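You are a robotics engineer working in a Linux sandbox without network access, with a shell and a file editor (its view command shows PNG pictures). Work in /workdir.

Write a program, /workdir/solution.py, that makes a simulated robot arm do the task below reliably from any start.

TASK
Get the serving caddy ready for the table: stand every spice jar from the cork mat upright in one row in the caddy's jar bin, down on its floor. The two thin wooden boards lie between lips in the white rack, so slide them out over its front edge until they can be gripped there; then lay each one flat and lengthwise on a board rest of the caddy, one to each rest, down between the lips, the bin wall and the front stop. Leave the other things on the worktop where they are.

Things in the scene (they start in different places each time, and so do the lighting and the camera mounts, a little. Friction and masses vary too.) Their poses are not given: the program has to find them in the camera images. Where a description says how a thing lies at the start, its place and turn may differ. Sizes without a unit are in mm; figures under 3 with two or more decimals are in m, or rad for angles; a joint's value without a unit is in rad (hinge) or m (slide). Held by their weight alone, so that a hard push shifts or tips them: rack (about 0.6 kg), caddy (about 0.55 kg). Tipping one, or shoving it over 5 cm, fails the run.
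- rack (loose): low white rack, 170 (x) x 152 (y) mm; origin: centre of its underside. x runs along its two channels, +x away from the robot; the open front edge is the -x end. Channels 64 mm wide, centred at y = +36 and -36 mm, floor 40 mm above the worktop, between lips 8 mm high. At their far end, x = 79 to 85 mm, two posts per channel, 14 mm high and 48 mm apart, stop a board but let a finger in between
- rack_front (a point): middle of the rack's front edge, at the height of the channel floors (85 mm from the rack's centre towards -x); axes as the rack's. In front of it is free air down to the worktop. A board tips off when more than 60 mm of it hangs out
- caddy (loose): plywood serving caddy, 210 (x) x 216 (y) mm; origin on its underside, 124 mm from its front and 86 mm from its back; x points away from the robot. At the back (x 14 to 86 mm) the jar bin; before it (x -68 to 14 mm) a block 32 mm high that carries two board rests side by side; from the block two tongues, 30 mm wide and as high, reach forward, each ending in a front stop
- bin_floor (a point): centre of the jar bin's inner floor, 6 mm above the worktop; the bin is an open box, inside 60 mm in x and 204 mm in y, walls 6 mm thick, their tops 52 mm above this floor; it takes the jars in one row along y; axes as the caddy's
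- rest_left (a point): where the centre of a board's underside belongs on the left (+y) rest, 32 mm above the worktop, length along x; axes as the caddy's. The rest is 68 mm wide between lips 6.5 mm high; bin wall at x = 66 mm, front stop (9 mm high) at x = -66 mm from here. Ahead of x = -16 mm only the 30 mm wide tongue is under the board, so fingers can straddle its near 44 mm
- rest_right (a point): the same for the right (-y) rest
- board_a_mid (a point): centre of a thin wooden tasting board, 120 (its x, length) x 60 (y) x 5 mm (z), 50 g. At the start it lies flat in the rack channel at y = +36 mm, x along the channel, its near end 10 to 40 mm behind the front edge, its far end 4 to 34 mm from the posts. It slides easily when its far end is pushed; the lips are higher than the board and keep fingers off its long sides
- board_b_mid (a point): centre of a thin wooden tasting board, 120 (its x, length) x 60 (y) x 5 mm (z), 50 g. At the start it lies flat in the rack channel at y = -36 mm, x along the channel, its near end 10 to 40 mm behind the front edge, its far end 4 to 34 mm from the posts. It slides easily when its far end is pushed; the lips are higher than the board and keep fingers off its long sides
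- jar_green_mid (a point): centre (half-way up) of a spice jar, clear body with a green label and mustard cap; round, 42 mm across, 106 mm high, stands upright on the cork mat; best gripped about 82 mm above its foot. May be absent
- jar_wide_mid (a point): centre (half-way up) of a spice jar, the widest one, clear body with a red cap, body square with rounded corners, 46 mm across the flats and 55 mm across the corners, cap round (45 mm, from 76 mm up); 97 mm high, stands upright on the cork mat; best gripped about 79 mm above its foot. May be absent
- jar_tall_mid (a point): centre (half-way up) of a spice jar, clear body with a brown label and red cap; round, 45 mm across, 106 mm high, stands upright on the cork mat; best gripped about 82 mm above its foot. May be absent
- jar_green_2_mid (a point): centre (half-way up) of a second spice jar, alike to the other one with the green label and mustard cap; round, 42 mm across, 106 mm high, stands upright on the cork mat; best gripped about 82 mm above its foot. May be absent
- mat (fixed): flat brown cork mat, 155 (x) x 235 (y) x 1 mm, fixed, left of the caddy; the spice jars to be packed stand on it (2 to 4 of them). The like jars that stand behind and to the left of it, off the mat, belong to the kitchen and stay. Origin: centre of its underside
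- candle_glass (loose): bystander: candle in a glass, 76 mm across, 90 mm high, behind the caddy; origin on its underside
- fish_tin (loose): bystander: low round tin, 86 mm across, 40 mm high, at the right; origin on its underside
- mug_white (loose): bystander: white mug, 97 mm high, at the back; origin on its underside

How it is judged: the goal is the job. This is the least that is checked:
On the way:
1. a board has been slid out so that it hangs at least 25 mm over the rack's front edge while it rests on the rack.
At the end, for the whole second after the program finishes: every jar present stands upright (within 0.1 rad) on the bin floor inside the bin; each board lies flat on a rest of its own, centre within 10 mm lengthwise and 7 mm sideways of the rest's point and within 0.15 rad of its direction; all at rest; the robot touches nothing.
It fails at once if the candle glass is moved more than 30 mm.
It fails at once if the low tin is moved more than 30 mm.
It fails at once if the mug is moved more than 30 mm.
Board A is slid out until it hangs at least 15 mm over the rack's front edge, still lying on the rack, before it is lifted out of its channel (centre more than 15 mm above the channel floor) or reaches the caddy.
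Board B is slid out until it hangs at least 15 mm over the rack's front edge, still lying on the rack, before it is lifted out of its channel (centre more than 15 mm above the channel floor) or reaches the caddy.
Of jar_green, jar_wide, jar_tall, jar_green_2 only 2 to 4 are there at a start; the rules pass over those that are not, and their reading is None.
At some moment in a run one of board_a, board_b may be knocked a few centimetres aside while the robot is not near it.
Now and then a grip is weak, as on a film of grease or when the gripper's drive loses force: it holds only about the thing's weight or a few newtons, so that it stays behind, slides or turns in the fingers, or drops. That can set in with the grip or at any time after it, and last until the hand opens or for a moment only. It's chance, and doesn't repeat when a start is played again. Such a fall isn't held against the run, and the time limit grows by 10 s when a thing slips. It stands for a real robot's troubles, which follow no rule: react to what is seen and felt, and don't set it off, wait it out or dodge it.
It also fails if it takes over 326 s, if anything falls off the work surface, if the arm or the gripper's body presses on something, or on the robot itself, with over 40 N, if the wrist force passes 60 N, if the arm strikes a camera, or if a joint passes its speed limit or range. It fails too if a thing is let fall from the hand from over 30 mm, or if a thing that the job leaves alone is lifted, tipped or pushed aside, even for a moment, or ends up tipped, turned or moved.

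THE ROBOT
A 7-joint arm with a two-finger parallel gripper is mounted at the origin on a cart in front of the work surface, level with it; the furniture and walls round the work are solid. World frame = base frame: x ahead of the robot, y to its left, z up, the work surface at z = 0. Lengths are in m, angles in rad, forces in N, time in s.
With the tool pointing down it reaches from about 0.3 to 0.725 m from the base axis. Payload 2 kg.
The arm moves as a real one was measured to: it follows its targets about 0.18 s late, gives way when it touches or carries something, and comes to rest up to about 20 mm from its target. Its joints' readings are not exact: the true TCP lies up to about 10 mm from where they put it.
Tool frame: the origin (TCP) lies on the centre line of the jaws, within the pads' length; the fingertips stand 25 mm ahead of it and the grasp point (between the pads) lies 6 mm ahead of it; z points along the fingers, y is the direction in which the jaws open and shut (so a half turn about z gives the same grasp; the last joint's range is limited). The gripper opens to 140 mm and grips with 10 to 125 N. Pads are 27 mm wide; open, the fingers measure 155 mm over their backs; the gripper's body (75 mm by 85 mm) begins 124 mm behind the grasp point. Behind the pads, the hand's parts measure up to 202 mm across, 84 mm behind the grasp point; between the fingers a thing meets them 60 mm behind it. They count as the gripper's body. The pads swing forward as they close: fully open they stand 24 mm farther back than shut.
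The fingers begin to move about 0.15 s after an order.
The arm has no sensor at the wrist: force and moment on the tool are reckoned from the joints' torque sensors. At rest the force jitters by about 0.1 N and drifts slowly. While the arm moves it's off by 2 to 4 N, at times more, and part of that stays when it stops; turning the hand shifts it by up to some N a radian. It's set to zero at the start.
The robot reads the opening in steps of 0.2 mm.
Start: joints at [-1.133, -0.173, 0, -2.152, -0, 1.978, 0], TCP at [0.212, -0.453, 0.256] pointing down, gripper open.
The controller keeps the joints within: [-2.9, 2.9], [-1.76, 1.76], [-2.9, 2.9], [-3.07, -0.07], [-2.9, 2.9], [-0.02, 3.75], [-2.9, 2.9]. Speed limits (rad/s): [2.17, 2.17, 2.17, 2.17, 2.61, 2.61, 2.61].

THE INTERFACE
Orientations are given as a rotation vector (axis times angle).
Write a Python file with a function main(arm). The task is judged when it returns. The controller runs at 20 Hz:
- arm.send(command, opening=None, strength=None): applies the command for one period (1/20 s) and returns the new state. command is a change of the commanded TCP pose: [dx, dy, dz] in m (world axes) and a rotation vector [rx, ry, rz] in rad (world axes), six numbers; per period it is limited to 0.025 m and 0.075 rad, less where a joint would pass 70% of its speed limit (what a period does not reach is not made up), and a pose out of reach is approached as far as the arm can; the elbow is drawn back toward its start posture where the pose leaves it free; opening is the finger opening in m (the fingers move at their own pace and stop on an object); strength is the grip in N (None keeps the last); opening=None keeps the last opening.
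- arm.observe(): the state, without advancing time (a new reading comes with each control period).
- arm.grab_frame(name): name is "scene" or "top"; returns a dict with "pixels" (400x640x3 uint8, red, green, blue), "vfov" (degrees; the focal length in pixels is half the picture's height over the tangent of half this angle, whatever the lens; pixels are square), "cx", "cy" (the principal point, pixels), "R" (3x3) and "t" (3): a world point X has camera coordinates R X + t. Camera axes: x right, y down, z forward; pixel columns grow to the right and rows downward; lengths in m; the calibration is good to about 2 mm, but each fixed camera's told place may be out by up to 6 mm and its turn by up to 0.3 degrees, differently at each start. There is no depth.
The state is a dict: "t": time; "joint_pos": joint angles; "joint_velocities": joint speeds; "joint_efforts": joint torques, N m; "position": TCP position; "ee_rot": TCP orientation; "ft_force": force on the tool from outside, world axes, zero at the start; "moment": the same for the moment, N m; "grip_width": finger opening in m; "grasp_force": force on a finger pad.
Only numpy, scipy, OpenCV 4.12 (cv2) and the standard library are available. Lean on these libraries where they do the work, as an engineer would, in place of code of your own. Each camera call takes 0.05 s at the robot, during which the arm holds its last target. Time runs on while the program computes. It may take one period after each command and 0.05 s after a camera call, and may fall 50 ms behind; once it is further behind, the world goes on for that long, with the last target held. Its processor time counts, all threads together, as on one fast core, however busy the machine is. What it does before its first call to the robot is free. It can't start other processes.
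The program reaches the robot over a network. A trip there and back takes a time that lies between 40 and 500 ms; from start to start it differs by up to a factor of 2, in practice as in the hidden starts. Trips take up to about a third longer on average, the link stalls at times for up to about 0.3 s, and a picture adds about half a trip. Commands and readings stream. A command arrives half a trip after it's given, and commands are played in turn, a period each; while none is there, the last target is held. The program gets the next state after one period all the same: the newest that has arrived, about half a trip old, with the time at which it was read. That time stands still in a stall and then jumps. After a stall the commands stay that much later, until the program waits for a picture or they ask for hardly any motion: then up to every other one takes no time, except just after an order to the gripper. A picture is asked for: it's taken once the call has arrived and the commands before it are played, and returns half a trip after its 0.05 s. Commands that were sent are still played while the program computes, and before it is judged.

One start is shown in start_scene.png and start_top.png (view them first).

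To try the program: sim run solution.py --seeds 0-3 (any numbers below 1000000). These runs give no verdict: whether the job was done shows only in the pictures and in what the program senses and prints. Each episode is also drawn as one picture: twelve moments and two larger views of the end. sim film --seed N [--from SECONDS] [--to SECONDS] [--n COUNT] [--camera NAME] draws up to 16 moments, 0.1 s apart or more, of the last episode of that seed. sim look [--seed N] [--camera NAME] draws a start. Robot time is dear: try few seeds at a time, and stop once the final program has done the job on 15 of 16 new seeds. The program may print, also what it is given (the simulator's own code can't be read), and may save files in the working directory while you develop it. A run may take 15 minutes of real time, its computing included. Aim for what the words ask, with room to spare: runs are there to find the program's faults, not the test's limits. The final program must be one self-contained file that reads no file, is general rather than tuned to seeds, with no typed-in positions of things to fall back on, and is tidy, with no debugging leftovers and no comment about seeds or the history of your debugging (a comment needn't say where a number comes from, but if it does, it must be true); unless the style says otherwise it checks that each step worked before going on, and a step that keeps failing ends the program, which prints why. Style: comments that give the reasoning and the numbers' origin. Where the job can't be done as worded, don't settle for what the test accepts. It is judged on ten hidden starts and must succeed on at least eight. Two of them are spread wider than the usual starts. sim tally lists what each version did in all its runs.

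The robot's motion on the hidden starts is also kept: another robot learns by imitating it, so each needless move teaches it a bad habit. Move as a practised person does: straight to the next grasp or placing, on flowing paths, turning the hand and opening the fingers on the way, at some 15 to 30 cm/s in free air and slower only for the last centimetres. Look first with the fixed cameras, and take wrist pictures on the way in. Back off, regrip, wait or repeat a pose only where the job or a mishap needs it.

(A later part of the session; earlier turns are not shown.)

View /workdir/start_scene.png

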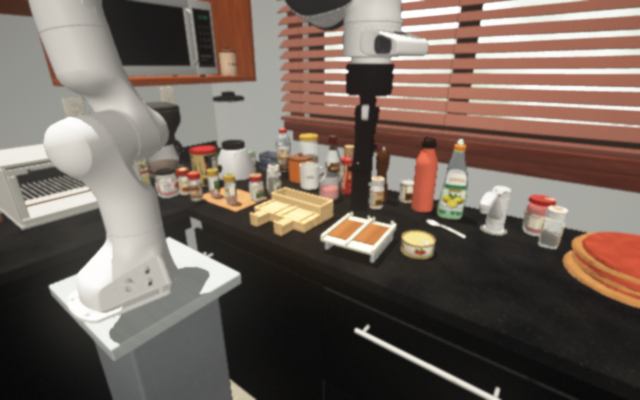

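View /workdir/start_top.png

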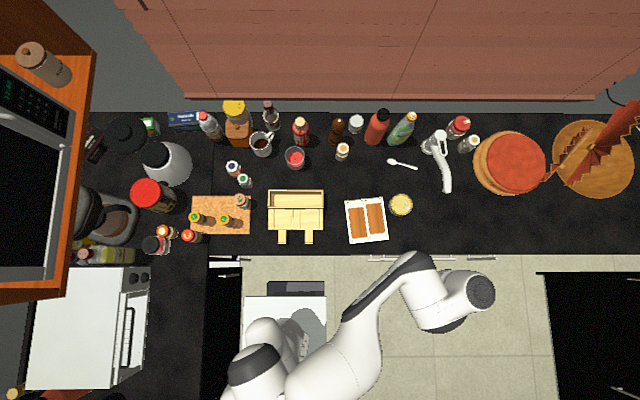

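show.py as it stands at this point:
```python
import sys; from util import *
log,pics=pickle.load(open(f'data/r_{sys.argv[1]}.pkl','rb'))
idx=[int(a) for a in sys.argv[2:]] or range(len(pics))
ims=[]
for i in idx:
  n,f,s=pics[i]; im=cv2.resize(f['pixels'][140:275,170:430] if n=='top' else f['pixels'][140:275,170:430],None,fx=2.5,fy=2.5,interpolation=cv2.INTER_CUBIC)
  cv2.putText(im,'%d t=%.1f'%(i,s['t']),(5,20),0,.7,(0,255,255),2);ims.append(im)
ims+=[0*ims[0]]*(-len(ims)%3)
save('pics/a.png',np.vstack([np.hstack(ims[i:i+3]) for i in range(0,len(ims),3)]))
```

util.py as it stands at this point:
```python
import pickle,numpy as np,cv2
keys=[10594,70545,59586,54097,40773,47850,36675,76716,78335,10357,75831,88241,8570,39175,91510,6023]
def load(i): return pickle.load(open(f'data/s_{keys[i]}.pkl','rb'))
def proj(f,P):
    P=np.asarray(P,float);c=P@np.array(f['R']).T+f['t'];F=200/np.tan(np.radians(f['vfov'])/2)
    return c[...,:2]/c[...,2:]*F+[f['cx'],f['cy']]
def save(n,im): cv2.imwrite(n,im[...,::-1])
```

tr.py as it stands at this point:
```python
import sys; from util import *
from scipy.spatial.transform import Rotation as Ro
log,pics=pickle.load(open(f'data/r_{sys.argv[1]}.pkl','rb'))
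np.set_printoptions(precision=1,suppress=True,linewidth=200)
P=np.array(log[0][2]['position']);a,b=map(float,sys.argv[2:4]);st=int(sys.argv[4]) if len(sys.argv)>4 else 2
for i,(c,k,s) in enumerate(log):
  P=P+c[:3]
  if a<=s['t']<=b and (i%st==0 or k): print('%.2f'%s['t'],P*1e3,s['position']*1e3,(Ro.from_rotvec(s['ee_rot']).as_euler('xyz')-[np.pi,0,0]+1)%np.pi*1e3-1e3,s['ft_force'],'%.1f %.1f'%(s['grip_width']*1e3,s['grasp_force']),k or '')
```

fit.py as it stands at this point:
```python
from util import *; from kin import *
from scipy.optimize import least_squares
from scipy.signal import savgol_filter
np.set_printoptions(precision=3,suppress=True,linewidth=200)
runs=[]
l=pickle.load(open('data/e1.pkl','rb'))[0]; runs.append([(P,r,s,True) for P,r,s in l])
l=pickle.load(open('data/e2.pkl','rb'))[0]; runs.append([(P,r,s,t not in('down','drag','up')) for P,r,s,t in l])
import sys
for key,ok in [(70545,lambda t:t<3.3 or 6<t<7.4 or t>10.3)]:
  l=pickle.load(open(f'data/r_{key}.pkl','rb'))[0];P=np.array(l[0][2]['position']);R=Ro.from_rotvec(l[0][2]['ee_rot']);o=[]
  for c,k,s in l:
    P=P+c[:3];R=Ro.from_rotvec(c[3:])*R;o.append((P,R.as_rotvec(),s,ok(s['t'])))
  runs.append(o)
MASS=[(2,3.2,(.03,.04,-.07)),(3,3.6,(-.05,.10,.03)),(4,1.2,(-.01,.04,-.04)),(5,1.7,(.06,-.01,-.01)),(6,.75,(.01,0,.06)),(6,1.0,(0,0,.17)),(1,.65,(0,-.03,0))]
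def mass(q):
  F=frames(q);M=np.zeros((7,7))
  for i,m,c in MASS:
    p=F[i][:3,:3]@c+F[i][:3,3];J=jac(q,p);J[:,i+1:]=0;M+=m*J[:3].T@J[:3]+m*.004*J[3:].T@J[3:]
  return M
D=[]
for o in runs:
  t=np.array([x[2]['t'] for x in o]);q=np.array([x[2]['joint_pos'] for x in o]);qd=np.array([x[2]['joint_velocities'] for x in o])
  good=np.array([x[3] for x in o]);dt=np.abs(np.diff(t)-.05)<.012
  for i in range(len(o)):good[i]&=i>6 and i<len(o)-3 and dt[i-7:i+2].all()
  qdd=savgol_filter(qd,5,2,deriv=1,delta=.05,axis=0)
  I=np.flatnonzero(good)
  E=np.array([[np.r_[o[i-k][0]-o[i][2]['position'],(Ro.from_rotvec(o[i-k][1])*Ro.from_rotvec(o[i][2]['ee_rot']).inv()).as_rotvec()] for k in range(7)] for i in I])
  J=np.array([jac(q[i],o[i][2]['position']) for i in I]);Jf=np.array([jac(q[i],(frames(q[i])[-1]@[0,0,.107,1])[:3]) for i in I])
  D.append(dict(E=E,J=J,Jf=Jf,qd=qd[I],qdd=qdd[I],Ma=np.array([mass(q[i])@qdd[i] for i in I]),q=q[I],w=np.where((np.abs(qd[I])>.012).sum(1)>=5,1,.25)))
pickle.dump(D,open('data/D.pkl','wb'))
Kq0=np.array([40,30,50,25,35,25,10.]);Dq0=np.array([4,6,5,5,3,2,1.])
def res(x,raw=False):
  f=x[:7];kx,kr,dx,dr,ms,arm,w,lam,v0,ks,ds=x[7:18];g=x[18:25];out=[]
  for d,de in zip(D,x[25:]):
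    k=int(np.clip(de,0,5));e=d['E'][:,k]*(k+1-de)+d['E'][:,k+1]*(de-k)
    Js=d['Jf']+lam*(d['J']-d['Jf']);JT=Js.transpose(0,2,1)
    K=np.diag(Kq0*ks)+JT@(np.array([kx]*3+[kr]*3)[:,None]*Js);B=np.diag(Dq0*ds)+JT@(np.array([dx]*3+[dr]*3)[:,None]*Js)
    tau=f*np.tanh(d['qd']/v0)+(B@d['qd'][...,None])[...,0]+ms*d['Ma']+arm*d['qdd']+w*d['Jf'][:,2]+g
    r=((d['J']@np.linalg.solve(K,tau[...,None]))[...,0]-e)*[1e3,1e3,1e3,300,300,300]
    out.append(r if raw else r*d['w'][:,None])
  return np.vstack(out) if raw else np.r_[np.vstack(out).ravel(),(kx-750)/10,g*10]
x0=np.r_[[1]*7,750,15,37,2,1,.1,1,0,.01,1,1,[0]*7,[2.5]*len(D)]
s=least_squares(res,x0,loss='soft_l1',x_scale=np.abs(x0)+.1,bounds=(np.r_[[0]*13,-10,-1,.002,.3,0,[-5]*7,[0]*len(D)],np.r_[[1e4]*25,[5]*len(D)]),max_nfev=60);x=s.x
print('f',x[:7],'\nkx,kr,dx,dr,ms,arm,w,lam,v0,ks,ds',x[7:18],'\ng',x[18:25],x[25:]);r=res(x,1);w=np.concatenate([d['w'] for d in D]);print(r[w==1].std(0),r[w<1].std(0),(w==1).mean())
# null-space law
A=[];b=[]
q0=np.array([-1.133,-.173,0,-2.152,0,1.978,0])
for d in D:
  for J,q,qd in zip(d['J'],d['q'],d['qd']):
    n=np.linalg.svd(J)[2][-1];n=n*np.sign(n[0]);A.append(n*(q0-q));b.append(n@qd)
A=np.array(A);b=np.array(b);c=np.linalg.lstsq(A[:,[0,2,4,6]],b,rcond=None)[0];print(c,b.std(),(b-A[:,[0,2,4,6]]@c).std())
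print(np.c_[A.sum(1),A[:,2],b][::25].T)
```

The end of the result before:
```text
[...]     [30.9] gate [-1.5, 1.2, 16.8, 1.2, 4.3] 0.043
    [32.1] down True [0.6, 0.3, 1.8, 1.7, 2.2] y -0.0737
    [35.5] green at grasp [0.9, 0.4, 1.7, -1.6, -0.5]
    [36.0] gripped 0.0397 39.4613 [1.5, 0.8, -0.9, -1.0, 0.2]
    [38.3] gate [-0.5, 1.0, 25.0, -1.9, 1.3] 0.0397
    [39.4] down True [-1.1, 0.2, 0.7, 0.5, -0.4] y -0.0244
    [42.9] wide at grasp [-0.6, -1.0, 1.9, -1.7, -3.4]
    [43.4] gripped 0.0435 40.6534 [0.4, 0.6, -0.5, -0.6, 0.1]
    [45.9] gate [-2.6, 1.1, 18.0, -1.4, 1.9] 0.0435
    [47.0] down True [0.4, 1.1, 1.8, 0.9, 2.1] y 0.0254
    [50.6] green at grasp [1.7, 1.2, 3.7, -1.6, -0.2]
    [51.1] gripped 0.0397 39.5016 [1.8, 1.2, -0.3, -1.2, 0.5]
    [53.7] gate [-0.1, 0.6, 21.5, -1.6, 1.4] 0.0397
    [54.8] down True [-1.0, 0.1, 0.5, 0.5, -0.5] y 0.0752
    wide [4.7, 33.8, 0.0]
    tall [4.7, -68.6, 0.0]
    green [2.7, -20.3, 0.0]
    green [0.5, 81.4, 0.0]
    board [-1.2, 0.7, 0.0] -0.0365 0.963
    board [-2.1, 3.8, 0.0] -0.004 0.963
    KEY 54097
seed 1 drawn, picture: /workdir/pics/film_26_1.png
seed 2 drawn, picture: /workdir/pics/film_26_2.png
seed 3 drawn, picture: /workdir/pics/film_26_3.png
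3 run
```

```bash
cd /workdir; python3 show.py 59586
```

View /workdir/pics/a.png

View /workdir/pics/film_26_2.png

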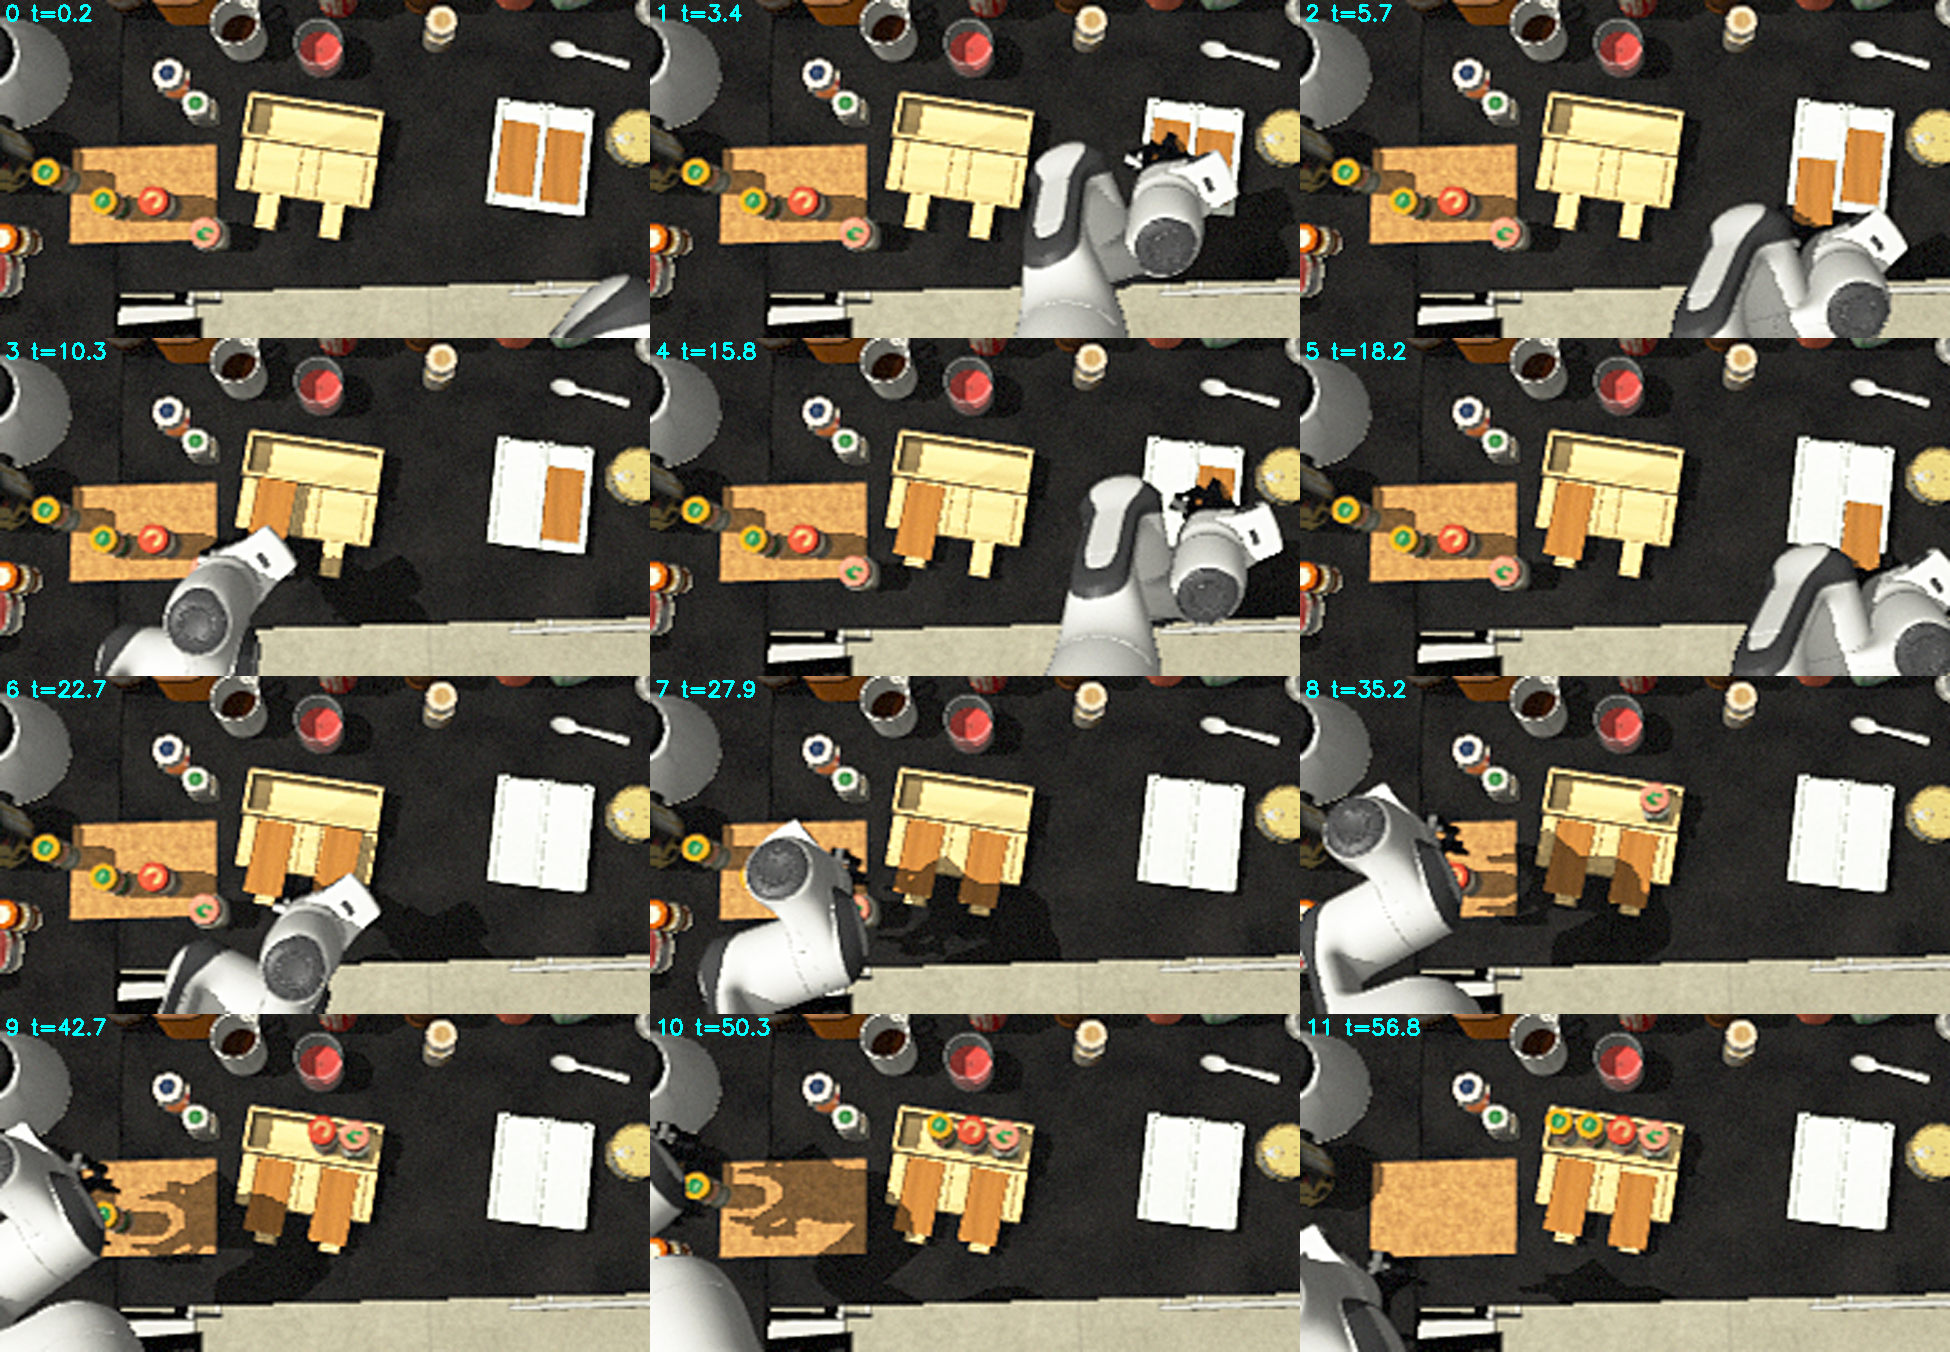

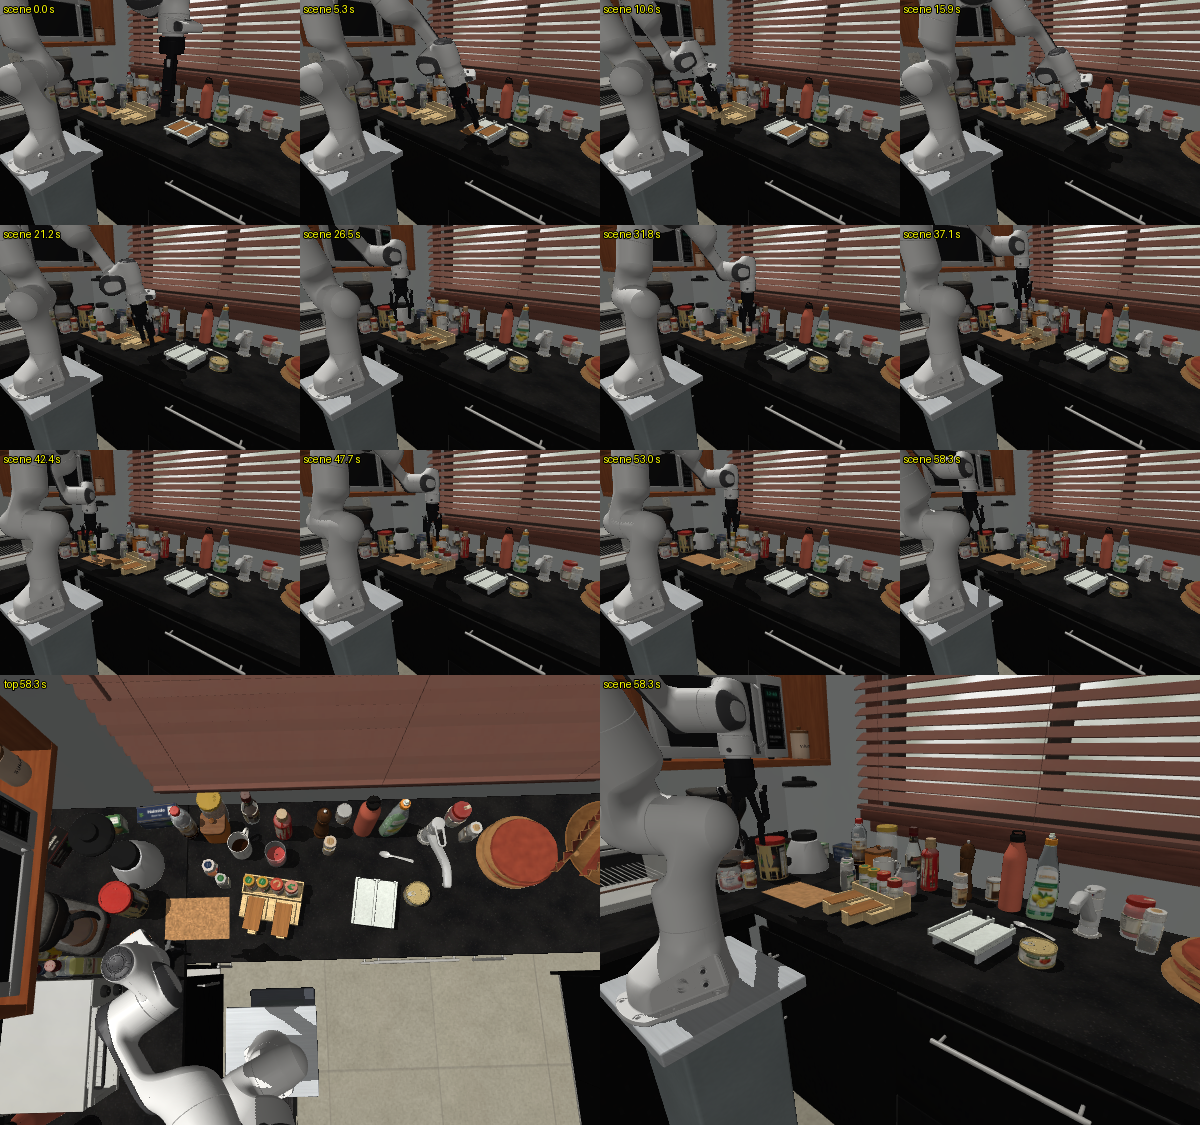

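```bash
cd /workdir; cat > z.py <<'E'
from util import *
exec(open('vis.py').read()+open('mot.py').read())
ims=[]
for key in (70545,59586,54097):
  log,pics=pickle.load(open(f'data/r_{key}.pkl','rb'));row=[]
  for i in (3,6,11):
    n,f,s=pics[i];v=View(f,arm_balls(s['joint_pos'],s['grip_width']))
    if i==3:c0,_=find_fixture(View(pics[0][1],v.balls+9),CADDY,plywood)
    c,q=fit_outline(v,brightness(v.rgb),CADDY,c0);print(key,i,((c.xy-c0.xy)*1e3).round(1),round(c.yaw-c0.yaw,3),q)
    u,w=v.project(c.world([-.04,0,.03])).astype(int);S=10
    im=cv2.resize(f['pixels'][w-30:w+30,u-32:u+32],None,fx=S,fy=S,interpolation=cv2.INTER_NEAREST)
    px=lambda P:((v.project(P)-[u-32,w-30]+.5)*S).astype('int32')
    for p in px(c.world(outline(v,CADDY,c)[0])):cv2.circle(im,tuple(p),1,(255,0,255),-1)
    for rest in {3:[1],6:[-1],11:[1,-1]}[i]:
      g=Pose(*c.world([REST_X,rest*REST_Y,0])[:2],c.yaw,REST_Z+(.034 if i<11 else 0))
      b,q=fit_outline(v,board_wood(v.rgb),BOARD,g);print('   ',(g.local(b.world([0,0,0]))*1e3).round(1),round(b.yaw-g.yaw,3))
      P=b.world(outline(v,BOARD,b)[0])
      for p in px(P[v.visible(P)]):cv2.circle(im,tuple(p),1,(0,0,255),-1)
    row.append(im)
  ims.append(np.hstack(row))
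save('pics/a.png',np.vstack(ims))
E
python3 z.py
```

View /workdir/pics/a.png

```text
70545 3 [-0.4 -0.3] 0.007 1.0
    [ 0.8 -3.2  0. ] -0.014
70545 6 [-0.6  0. ] -0.003 0.9047619047619048
    [ 0.2 -2.3  0. ] 0.008
70545 11 [-0.3 -0. ] -0.002 0.6916167664670658
    [2.1 0.5 0. ] 0.019
    [-6.4  3.9  0. ] -0.015
59586 3 [-0.2 -0.2] 0.004 0.9912280701754386
    [ 1.8 -3.8  0. ] -0.015
59586 6 [-0.3 -0.2] 0.001 0.8529411764705882
    [ 1.2 -3.9  0. ] -0.052
59586 11 [-0.3  0. ] 0.002 0.7350993377483444
    [-0.3  2.6  0. ] -0.029
    [-7.9  2.8  0. ] -0.009
54097 3 [-0.1 -0.3] 0.003 1.0
    [ 1.3 -7.2  0. ] -0.02
54097 6 [0.1 0.1] 0.001 0.8578431372549019
    [-5.2 -7.1  0. ] -0.003
54097 11 [-0.  -0.1] 0.0 0.73125
    [-1.2  0.9  0. ] -0.037
    [-2.1  4.   0. ] -0.004
```

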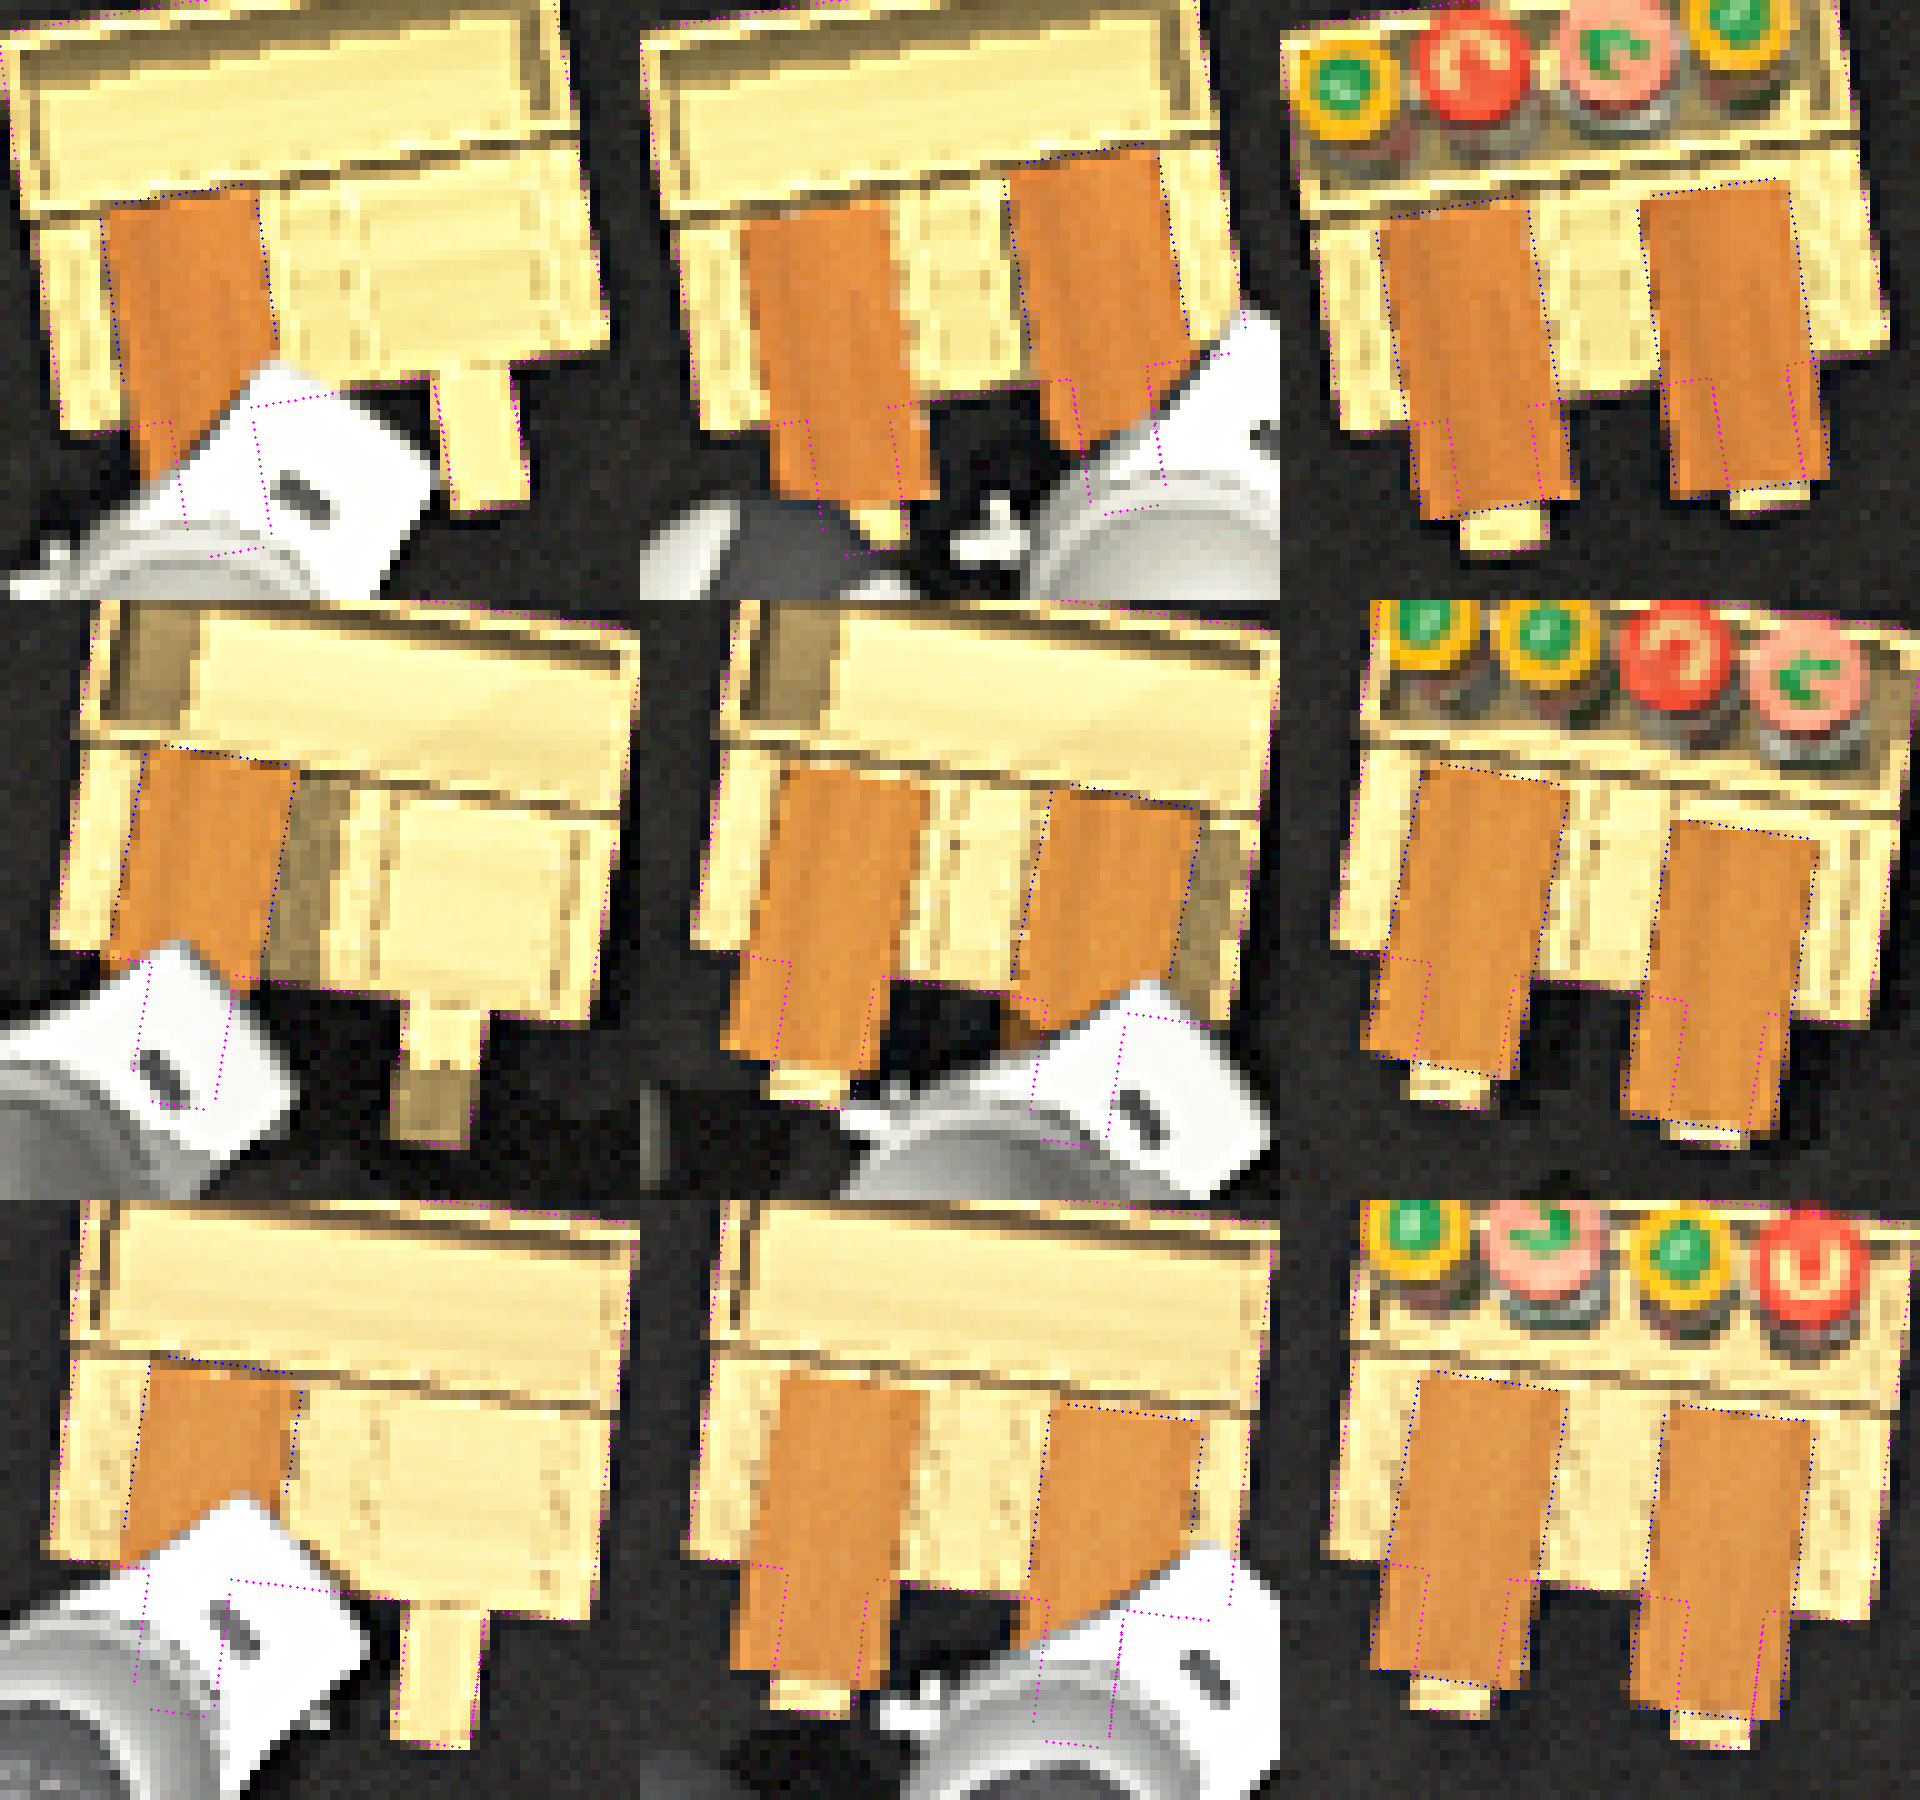

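```bash
cd /workdir; cat > z2.py <<'E'
from util import *
exec(open('vis.py').read()+open('mot.py').read())
for key in (70545,59586,54097):
  log,pics=pickle.load(open(f'data/r_{key}.pkl','rb'))
  c,_=find_fixture(View(pics[0][1],np.zeros((0,4))),CADDY,plywood)
  for i in range(4,12):
    n,f,s=pics[i];v=View(f,arm_balls(s['joint_pos'],s['grip_width']));o=[]
    for rest in [1,-1][:1+(i>6)]:
      g=Pose(*c.world([REST_X,rest*REST_Y,0])[:2],c.yaw,REST_Z)
      b,q=fit_outline(v,board_wood(v.rgb),BOARD,g);o+=[(g.local(b.world([0,0,0]))*1e3).round(1)[:2],round(b.yaw-g.yaw,3)]
    print(key,i,*o)
E
python3 z2.py; python3 tr.py 59586 21.8 24.9 2;  python3 tr.py 70545 20.8 23.7 2
```

```text
70545 4 [2.  0.8] 0.017
70545 5 [1.9 0.8] 0.018
70545 6 [2.2 0.6] 0.025
70545 7 [1.7 0.8] 0.015 [-1.9 -3.2] -0.011
70545 8 [1.9 0.7] 0.018 [-1.9 -3.2] -0.011
70545 9 [1.9 0.7] 0.018 [-6.8  4. ] -0.016
70545 10 [1.9 0.8] 0.018 [-6.7  4. ] -0.016
70545 11 [1.9 0.7] 0.017 [-6.8  4. ] -0.017
59586 4 [-0.8  2.3] -0.027
59586 5 [-0.9  2.3] -0.026
59586 6 [-1.   2.7] -0.042
59586 7 [-0.6  2.5] -0.025 [-1.8  2.3] -0.028
59586 8 [-0.5  2.2] -0.033 [-1.7  2.2] -0.026
59586 9 [-0.4  2.3] -0.029 [-1.5  2.4] -0.027
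59586 10 [-0.7  2.3] -0.025 [-1.5  2.3] -0.026
59586 11 [-0.7  2.4] -0.027 [-8.1  2.6] -0.006
54097 4 [-1.2  0.8] -0.036
54097 5 [-1.2  0.8] -0.038
54097 6 [-1.1  1.1] -0.048
54097 7 [-1.2  0.7] -0.037 [0.9 1.3] -0.049
54097 8 [-1.2  0.7] -0.038 [-2.1  3.8] -0.006
54097 9 [-1.2  0.7] -0.036 [-2.1  3.8] -0.005
54097 10 [-1.1  0.7] -0.04 [-2.1  3.7] -0.006
54097 11 [-1.2  0.7] -0.036 [-2.1  3.8] -0.004
21.82 [435.2 -57.3  88.6] [420.2 -57.3  92.8] [  -4.1 -318.8 -171.2] [ 0.8  1.9 -0.2] 58.2 39.7 
21.92 [435.5 -57.5  84.3] [418.3 -51.6  87.4] [  -9.1 -320.4 -166.3] [-0.   0.6 -0.8] 58.2 39.7 
22.02 [439.  -55.8  84.4] [416.7 -49.   83.6] [  -9.6 -316.3 -162.2] [ 0.4 -0.1 -0.6] 58.2 39.7 
22.12 [442.4 -55.9  85.3] [417.  -48.9  81.9] [  -9.1 -317.5 -163.5] [0.4 0.8 0.1] 58.2 39.7 
22.22 [443.2 -56.4  85.2] [417.3 -48.8  80.4] [  -6.8 -318.2 -169.3] [0.5 1.4 0.3] 58.2 39.7 
22.32 [443.9 -56.2  85.4] [417.9 -48.1  79.5] [  -3.8 -318.8 -177.7] [-0.4  0.8 -0.2] 58.2 39.7 
22.42 [444.4 -56.5  85.8] [419.3 -47.5  79.4] [  -1.1 -320.5 -183.2] [-0.2 -0.2 -0.3] 58.2 39.7 
22.73 [443.4 -49.9  79.2] [422.1 -46.5  80. ] [   2.4 -323.2 -185.7] [-0.8 -0.3 -0.2] 58.2 39.7 
22.83 [439.6 -50.9  78.5] [422.4 -46.4  80.1] [   2.7 -323.5 -185.7] [-1.  -0.1 -0.2] 58.2 39.7 
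22.93 [438.6 -50.2  73.7] [422.9 -46.2  80. ] [   2.5 -325.4 -186.1] [-0.6 -0.5  0.9] 58.2 39.7 
23.03 [438.4 -53.   69.5] [423.3 -44.4  78.1] [   3.8 -326.2 -187.5] [-0.2  0.6  0.9] 58.2 39.7 
23.13 [438.1 -55.4  65.1] [422.7 -43.   75.1] [   2.4 -326.8 -187. ] [-0.7  0.1  1.2] 58.2 39.7 
23.23 [437.9 -55.5  67.3] [421.6 -42.7  71.2] [  -0.3 -327.2 -184.8] [-0.4  1.6  0.5] 58.2 39.7 
23.33 [437.8 -55.9  57.8] [420.9 -43.6  67.1] [  -1.  -327.9 -186.8] [-0.5  1.3  0.3] 58.2 39.7 
23.43 [437.8 -56.2  54.1] [420.  -43.6  63.2] [   0.5 -325.6 -188.9] [-0.8  0.5 -0. ] 58.2 39.7 
23.53 [438.3 -55.9  49.7] [420.6 -43.6  59.9] [  -0.6 -329.  -188.6] [-0.2  0.5  0.8] 58.2 39.7 
23.63 [439.6 -55.1  52.3] [420.1 -42.6  55.5] [  -0.6 -327.6 -187. ] [-0.6  1.5 -0.3] 58.2 39.7 
23.73 [441.1 -52.6  48.1] [420.1 -42.1  51.5] [  -2.5 -327.2 -184.1] [-0.3  0.3  0. ] 58.2 39.7 
23.83 [442.9 -50.7  48.8] [419.5 -41.9  47.7] [  -2.8 -325.1 -182.9] [-0.   0.6  0.9] 58.2 39.7 
23.93 [444.5 -52.   51. ] [419.3 -41.7  45.9] [  -1.5 -324.1 -184.3] [-0.7  1.4  4.4] 58.2 39.9 {'opening': 0.082, 'strength': None}
24.03 [445.  -52.4  51.1] [420.9 -41.2  46. ] [   0.2 -326.  -184.7] [-0.3  1.5  1.3] 58.2 39.8 
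24.13 [444.8 -52.6  51.2] [422.1 -40.5  46. ] [   2.2 -326.4 -185.2] [-0.5 -0.3  1.4] 58.2 39.8 
24.23 [443.6 -53.2  52. ] [422.7 -40.5  46.2] [   2.6 -327.3 -185.4] [0.6 1.9 1.3] 78.5 0.0 
24.33 [439.1 -51.2  67.9] [423.6 -40.2  46.7] [   3.2 -328.5 -185.4] [0.2 0.5 0.9] 82.1 0.0 
24.43 [436.7 -50.8  81.7] [424.1 -40.1  47. ] [   3.3 -329.3 -184.9] [0.1 0.3 0.8] 82.1 0.0 
24.53 [435.2 -51.3 103.3] [424.3 -40.3  47.9] [   3.9 -328.7 -185.4] [-0.3  0.5  0. ] 82.1 0.0 
24.63 [435.1 -51.1 124.9] [423.2 -40.3  52.3] [   7.5 -319.4 -187.2] [-0.3  0.3 -0.5] 82.1 0.0 
24.73 [437.7 -49.7 147.3] [422.6 -40.5  62.9] [  10.9 -310.6 -188.7] [-1.3  0.2 -1.7] 82.1 0.0 
24.83 [438.7 -42.9 163. ] [423.4 -40.4  81.3] [  15.8 -305.3 -190.3] [ 0.1  0.8 -0.5] 82.1 0.0 
20.88 [ 458.6 -116.5   91.5] [ 450.1 -164.8   96.8] [   7.2 -344.1  142.1] [ 0.5  4.2 -0. ] 58.0 40.5 
20.98 [ 459.2 -115.3   77.4] [ 452.5 -139.5   96.9] [   4.5 -344.6  146.6] [1.7 5.8 1.8] 58.0 40.5 
21.07 [ 459.4 -111.    79.2] [ 453.2 -120.9   95.3] [   1.3 -346.5  149.3] [1.  5.  1.9] 58.0 40.5 
21.18 [ 457.8 -111.5   81. ] [ 452.5 -110.2   91. ] [  -0.9 -349.4  151.3] [2.5 5.3 1. ] 58.0 40.5 
21.27 [ 457.6 -111.6   80.8] [ 450.4 -104.9   85.8] [  -1.6 -346.6  154.6] [0.  7.1 0.6] 58.0 40.5 
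21.61 [ 456.9 -109.6   74.8] [ 448.8 -104.7   81.4] [  -3.1 -344.6  147.1] [0.9 5.5 1.7] 58.0 40.5 
21.71 [ 457.2 -109.    71. ] [ 448.8 -104.8   81.3] [  -2.9 -344.8  145.9] [0.4 5.5 1.7] 58.0 40.5 
21.81 [ 457.4 -108.6   66.8] [ 448.4 -104.9   79.8] [  -4.6 -345.4  144.6] [1.1 5.6 1.8] 58.0 40.5 
21.91 [ 459.3 -108.1   63.2] [ 447.8 -103.7   76.8] [  -1.9 -346.8  142. ] [-0.2  5.2  1.6] 58.0 40.5 
22.01 [ 461.4 -108.3   64.5] [ 447.9 -102.4   73.3] [   0.5 -349.9  141. ] [0.4 4.9 0.5] 58.0 40.5 
22.11 [ 462.9 -108.6   52.9] [ 447.8 -101.6   69.2] [   1.6 -351.6  140.9] [0.5 5.1 1.4] 58.0 40.5 
22.21 [ 462.9 -108.8   54.3] [ 447.1 -101.1   65. ] [   1.8 -351.3  141.4] [0.1 4.6 0.4] 58.0 40.5 
22.31 [ 463.1 -109.1   49.7] [ 446.9 -101.    62.2] [   1.8 -349.8  140.9] [1.  5.1 1.9] 58.0 40.5 
22.41 [ 463.1 -109.4   45.6] [ 447.8 -101.    59. ] [   1.8 -353.7  141.2] [0.2 5.2 1.4] 58.0 40.5 
22.51 [ 463.  -109.6   46.5] [ 448.3 -101.    55.4] [   1.9 -353.6  141.3] [0.3 5.1 2.1] 58.0 40.5 
22.61 [ 462.8 -109.8   44.4] [ 448.7 -101.1   51.7] [   2.1 -354.4  141.2] [-0.4  6.2  1.5] 58.0 40.5 
22.71 [ 462.7 -110.1   44.3] [ 448.8 -101.2   48.4] [   1.9 -351.5  142.2] [0.9 6.1 0.5] 58.0 40.5 
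22.76 [ 462.8 -110.1   47.8] [ 448.9 -101.4   47.3] [   1.2 -350.2  142.1] [1.3 5.1 1.2] 58.0 40.5 {'opening': 0.082, 'strength': None}
22.81 [ 462.3 -110.    48.6] [ 449.6 -101.8   47.1] [  -0.5 -350.6  142.6] [0.9 5.5 2.5] 58.0 40.6 
22.91 [ 459.4 -107.7   51.7] [ 450.6 -102.    47.1] [  -1.9 -351.5  143.1] [0.6 5.9 3.3] 58.0 40.7 
23.01 [ 455.5 -104.6   53.6] [ 451.  -102.5   47.4] [  -3.5 -350.8  144.6] [0.1 6.3 1.9] 62.0 0.0 
23.11 [ 453.  -102.4   53.3] [ 451.1 -103.3   47.5] [  -4.9 -349.4  144.9] [0.2 6.4 2.4] 81.6 0.0 
23.21 [ 452.  -104.7   65.8] [ 451.3 -103.9   47.8] [  -5.5 -349.4  144.8] [0.7 6.4 1.6] 82.1 0.0 
23.31 [ 451.6 -104.7   79.8] [ 451.3 -104.2   48.4] [  -6.  -350.4  144.7] [1.  5.7 1.9] 82.1 0.0 
23.41 [ 451.8 -102.8  101.8] [ 450.9 -103.5   50.2] [  -5.  -347.1  147.7] [1.  5.4 0.1] 82.1 0.0 
23.51 [ 451.5 -102.9  123.3] [ 452.  -102.2   56.8] [  -1.9 -344.4  148.8] [ 0.4  5.7 -0. ] 82.1 0.0 
23.61 [ 451.1 -102.7  142.9] [ 453.4 -100.9   69.2] [   5.2 -343.   148.9] [ 1.   5.2 -0.4] 82.1 0.0
```

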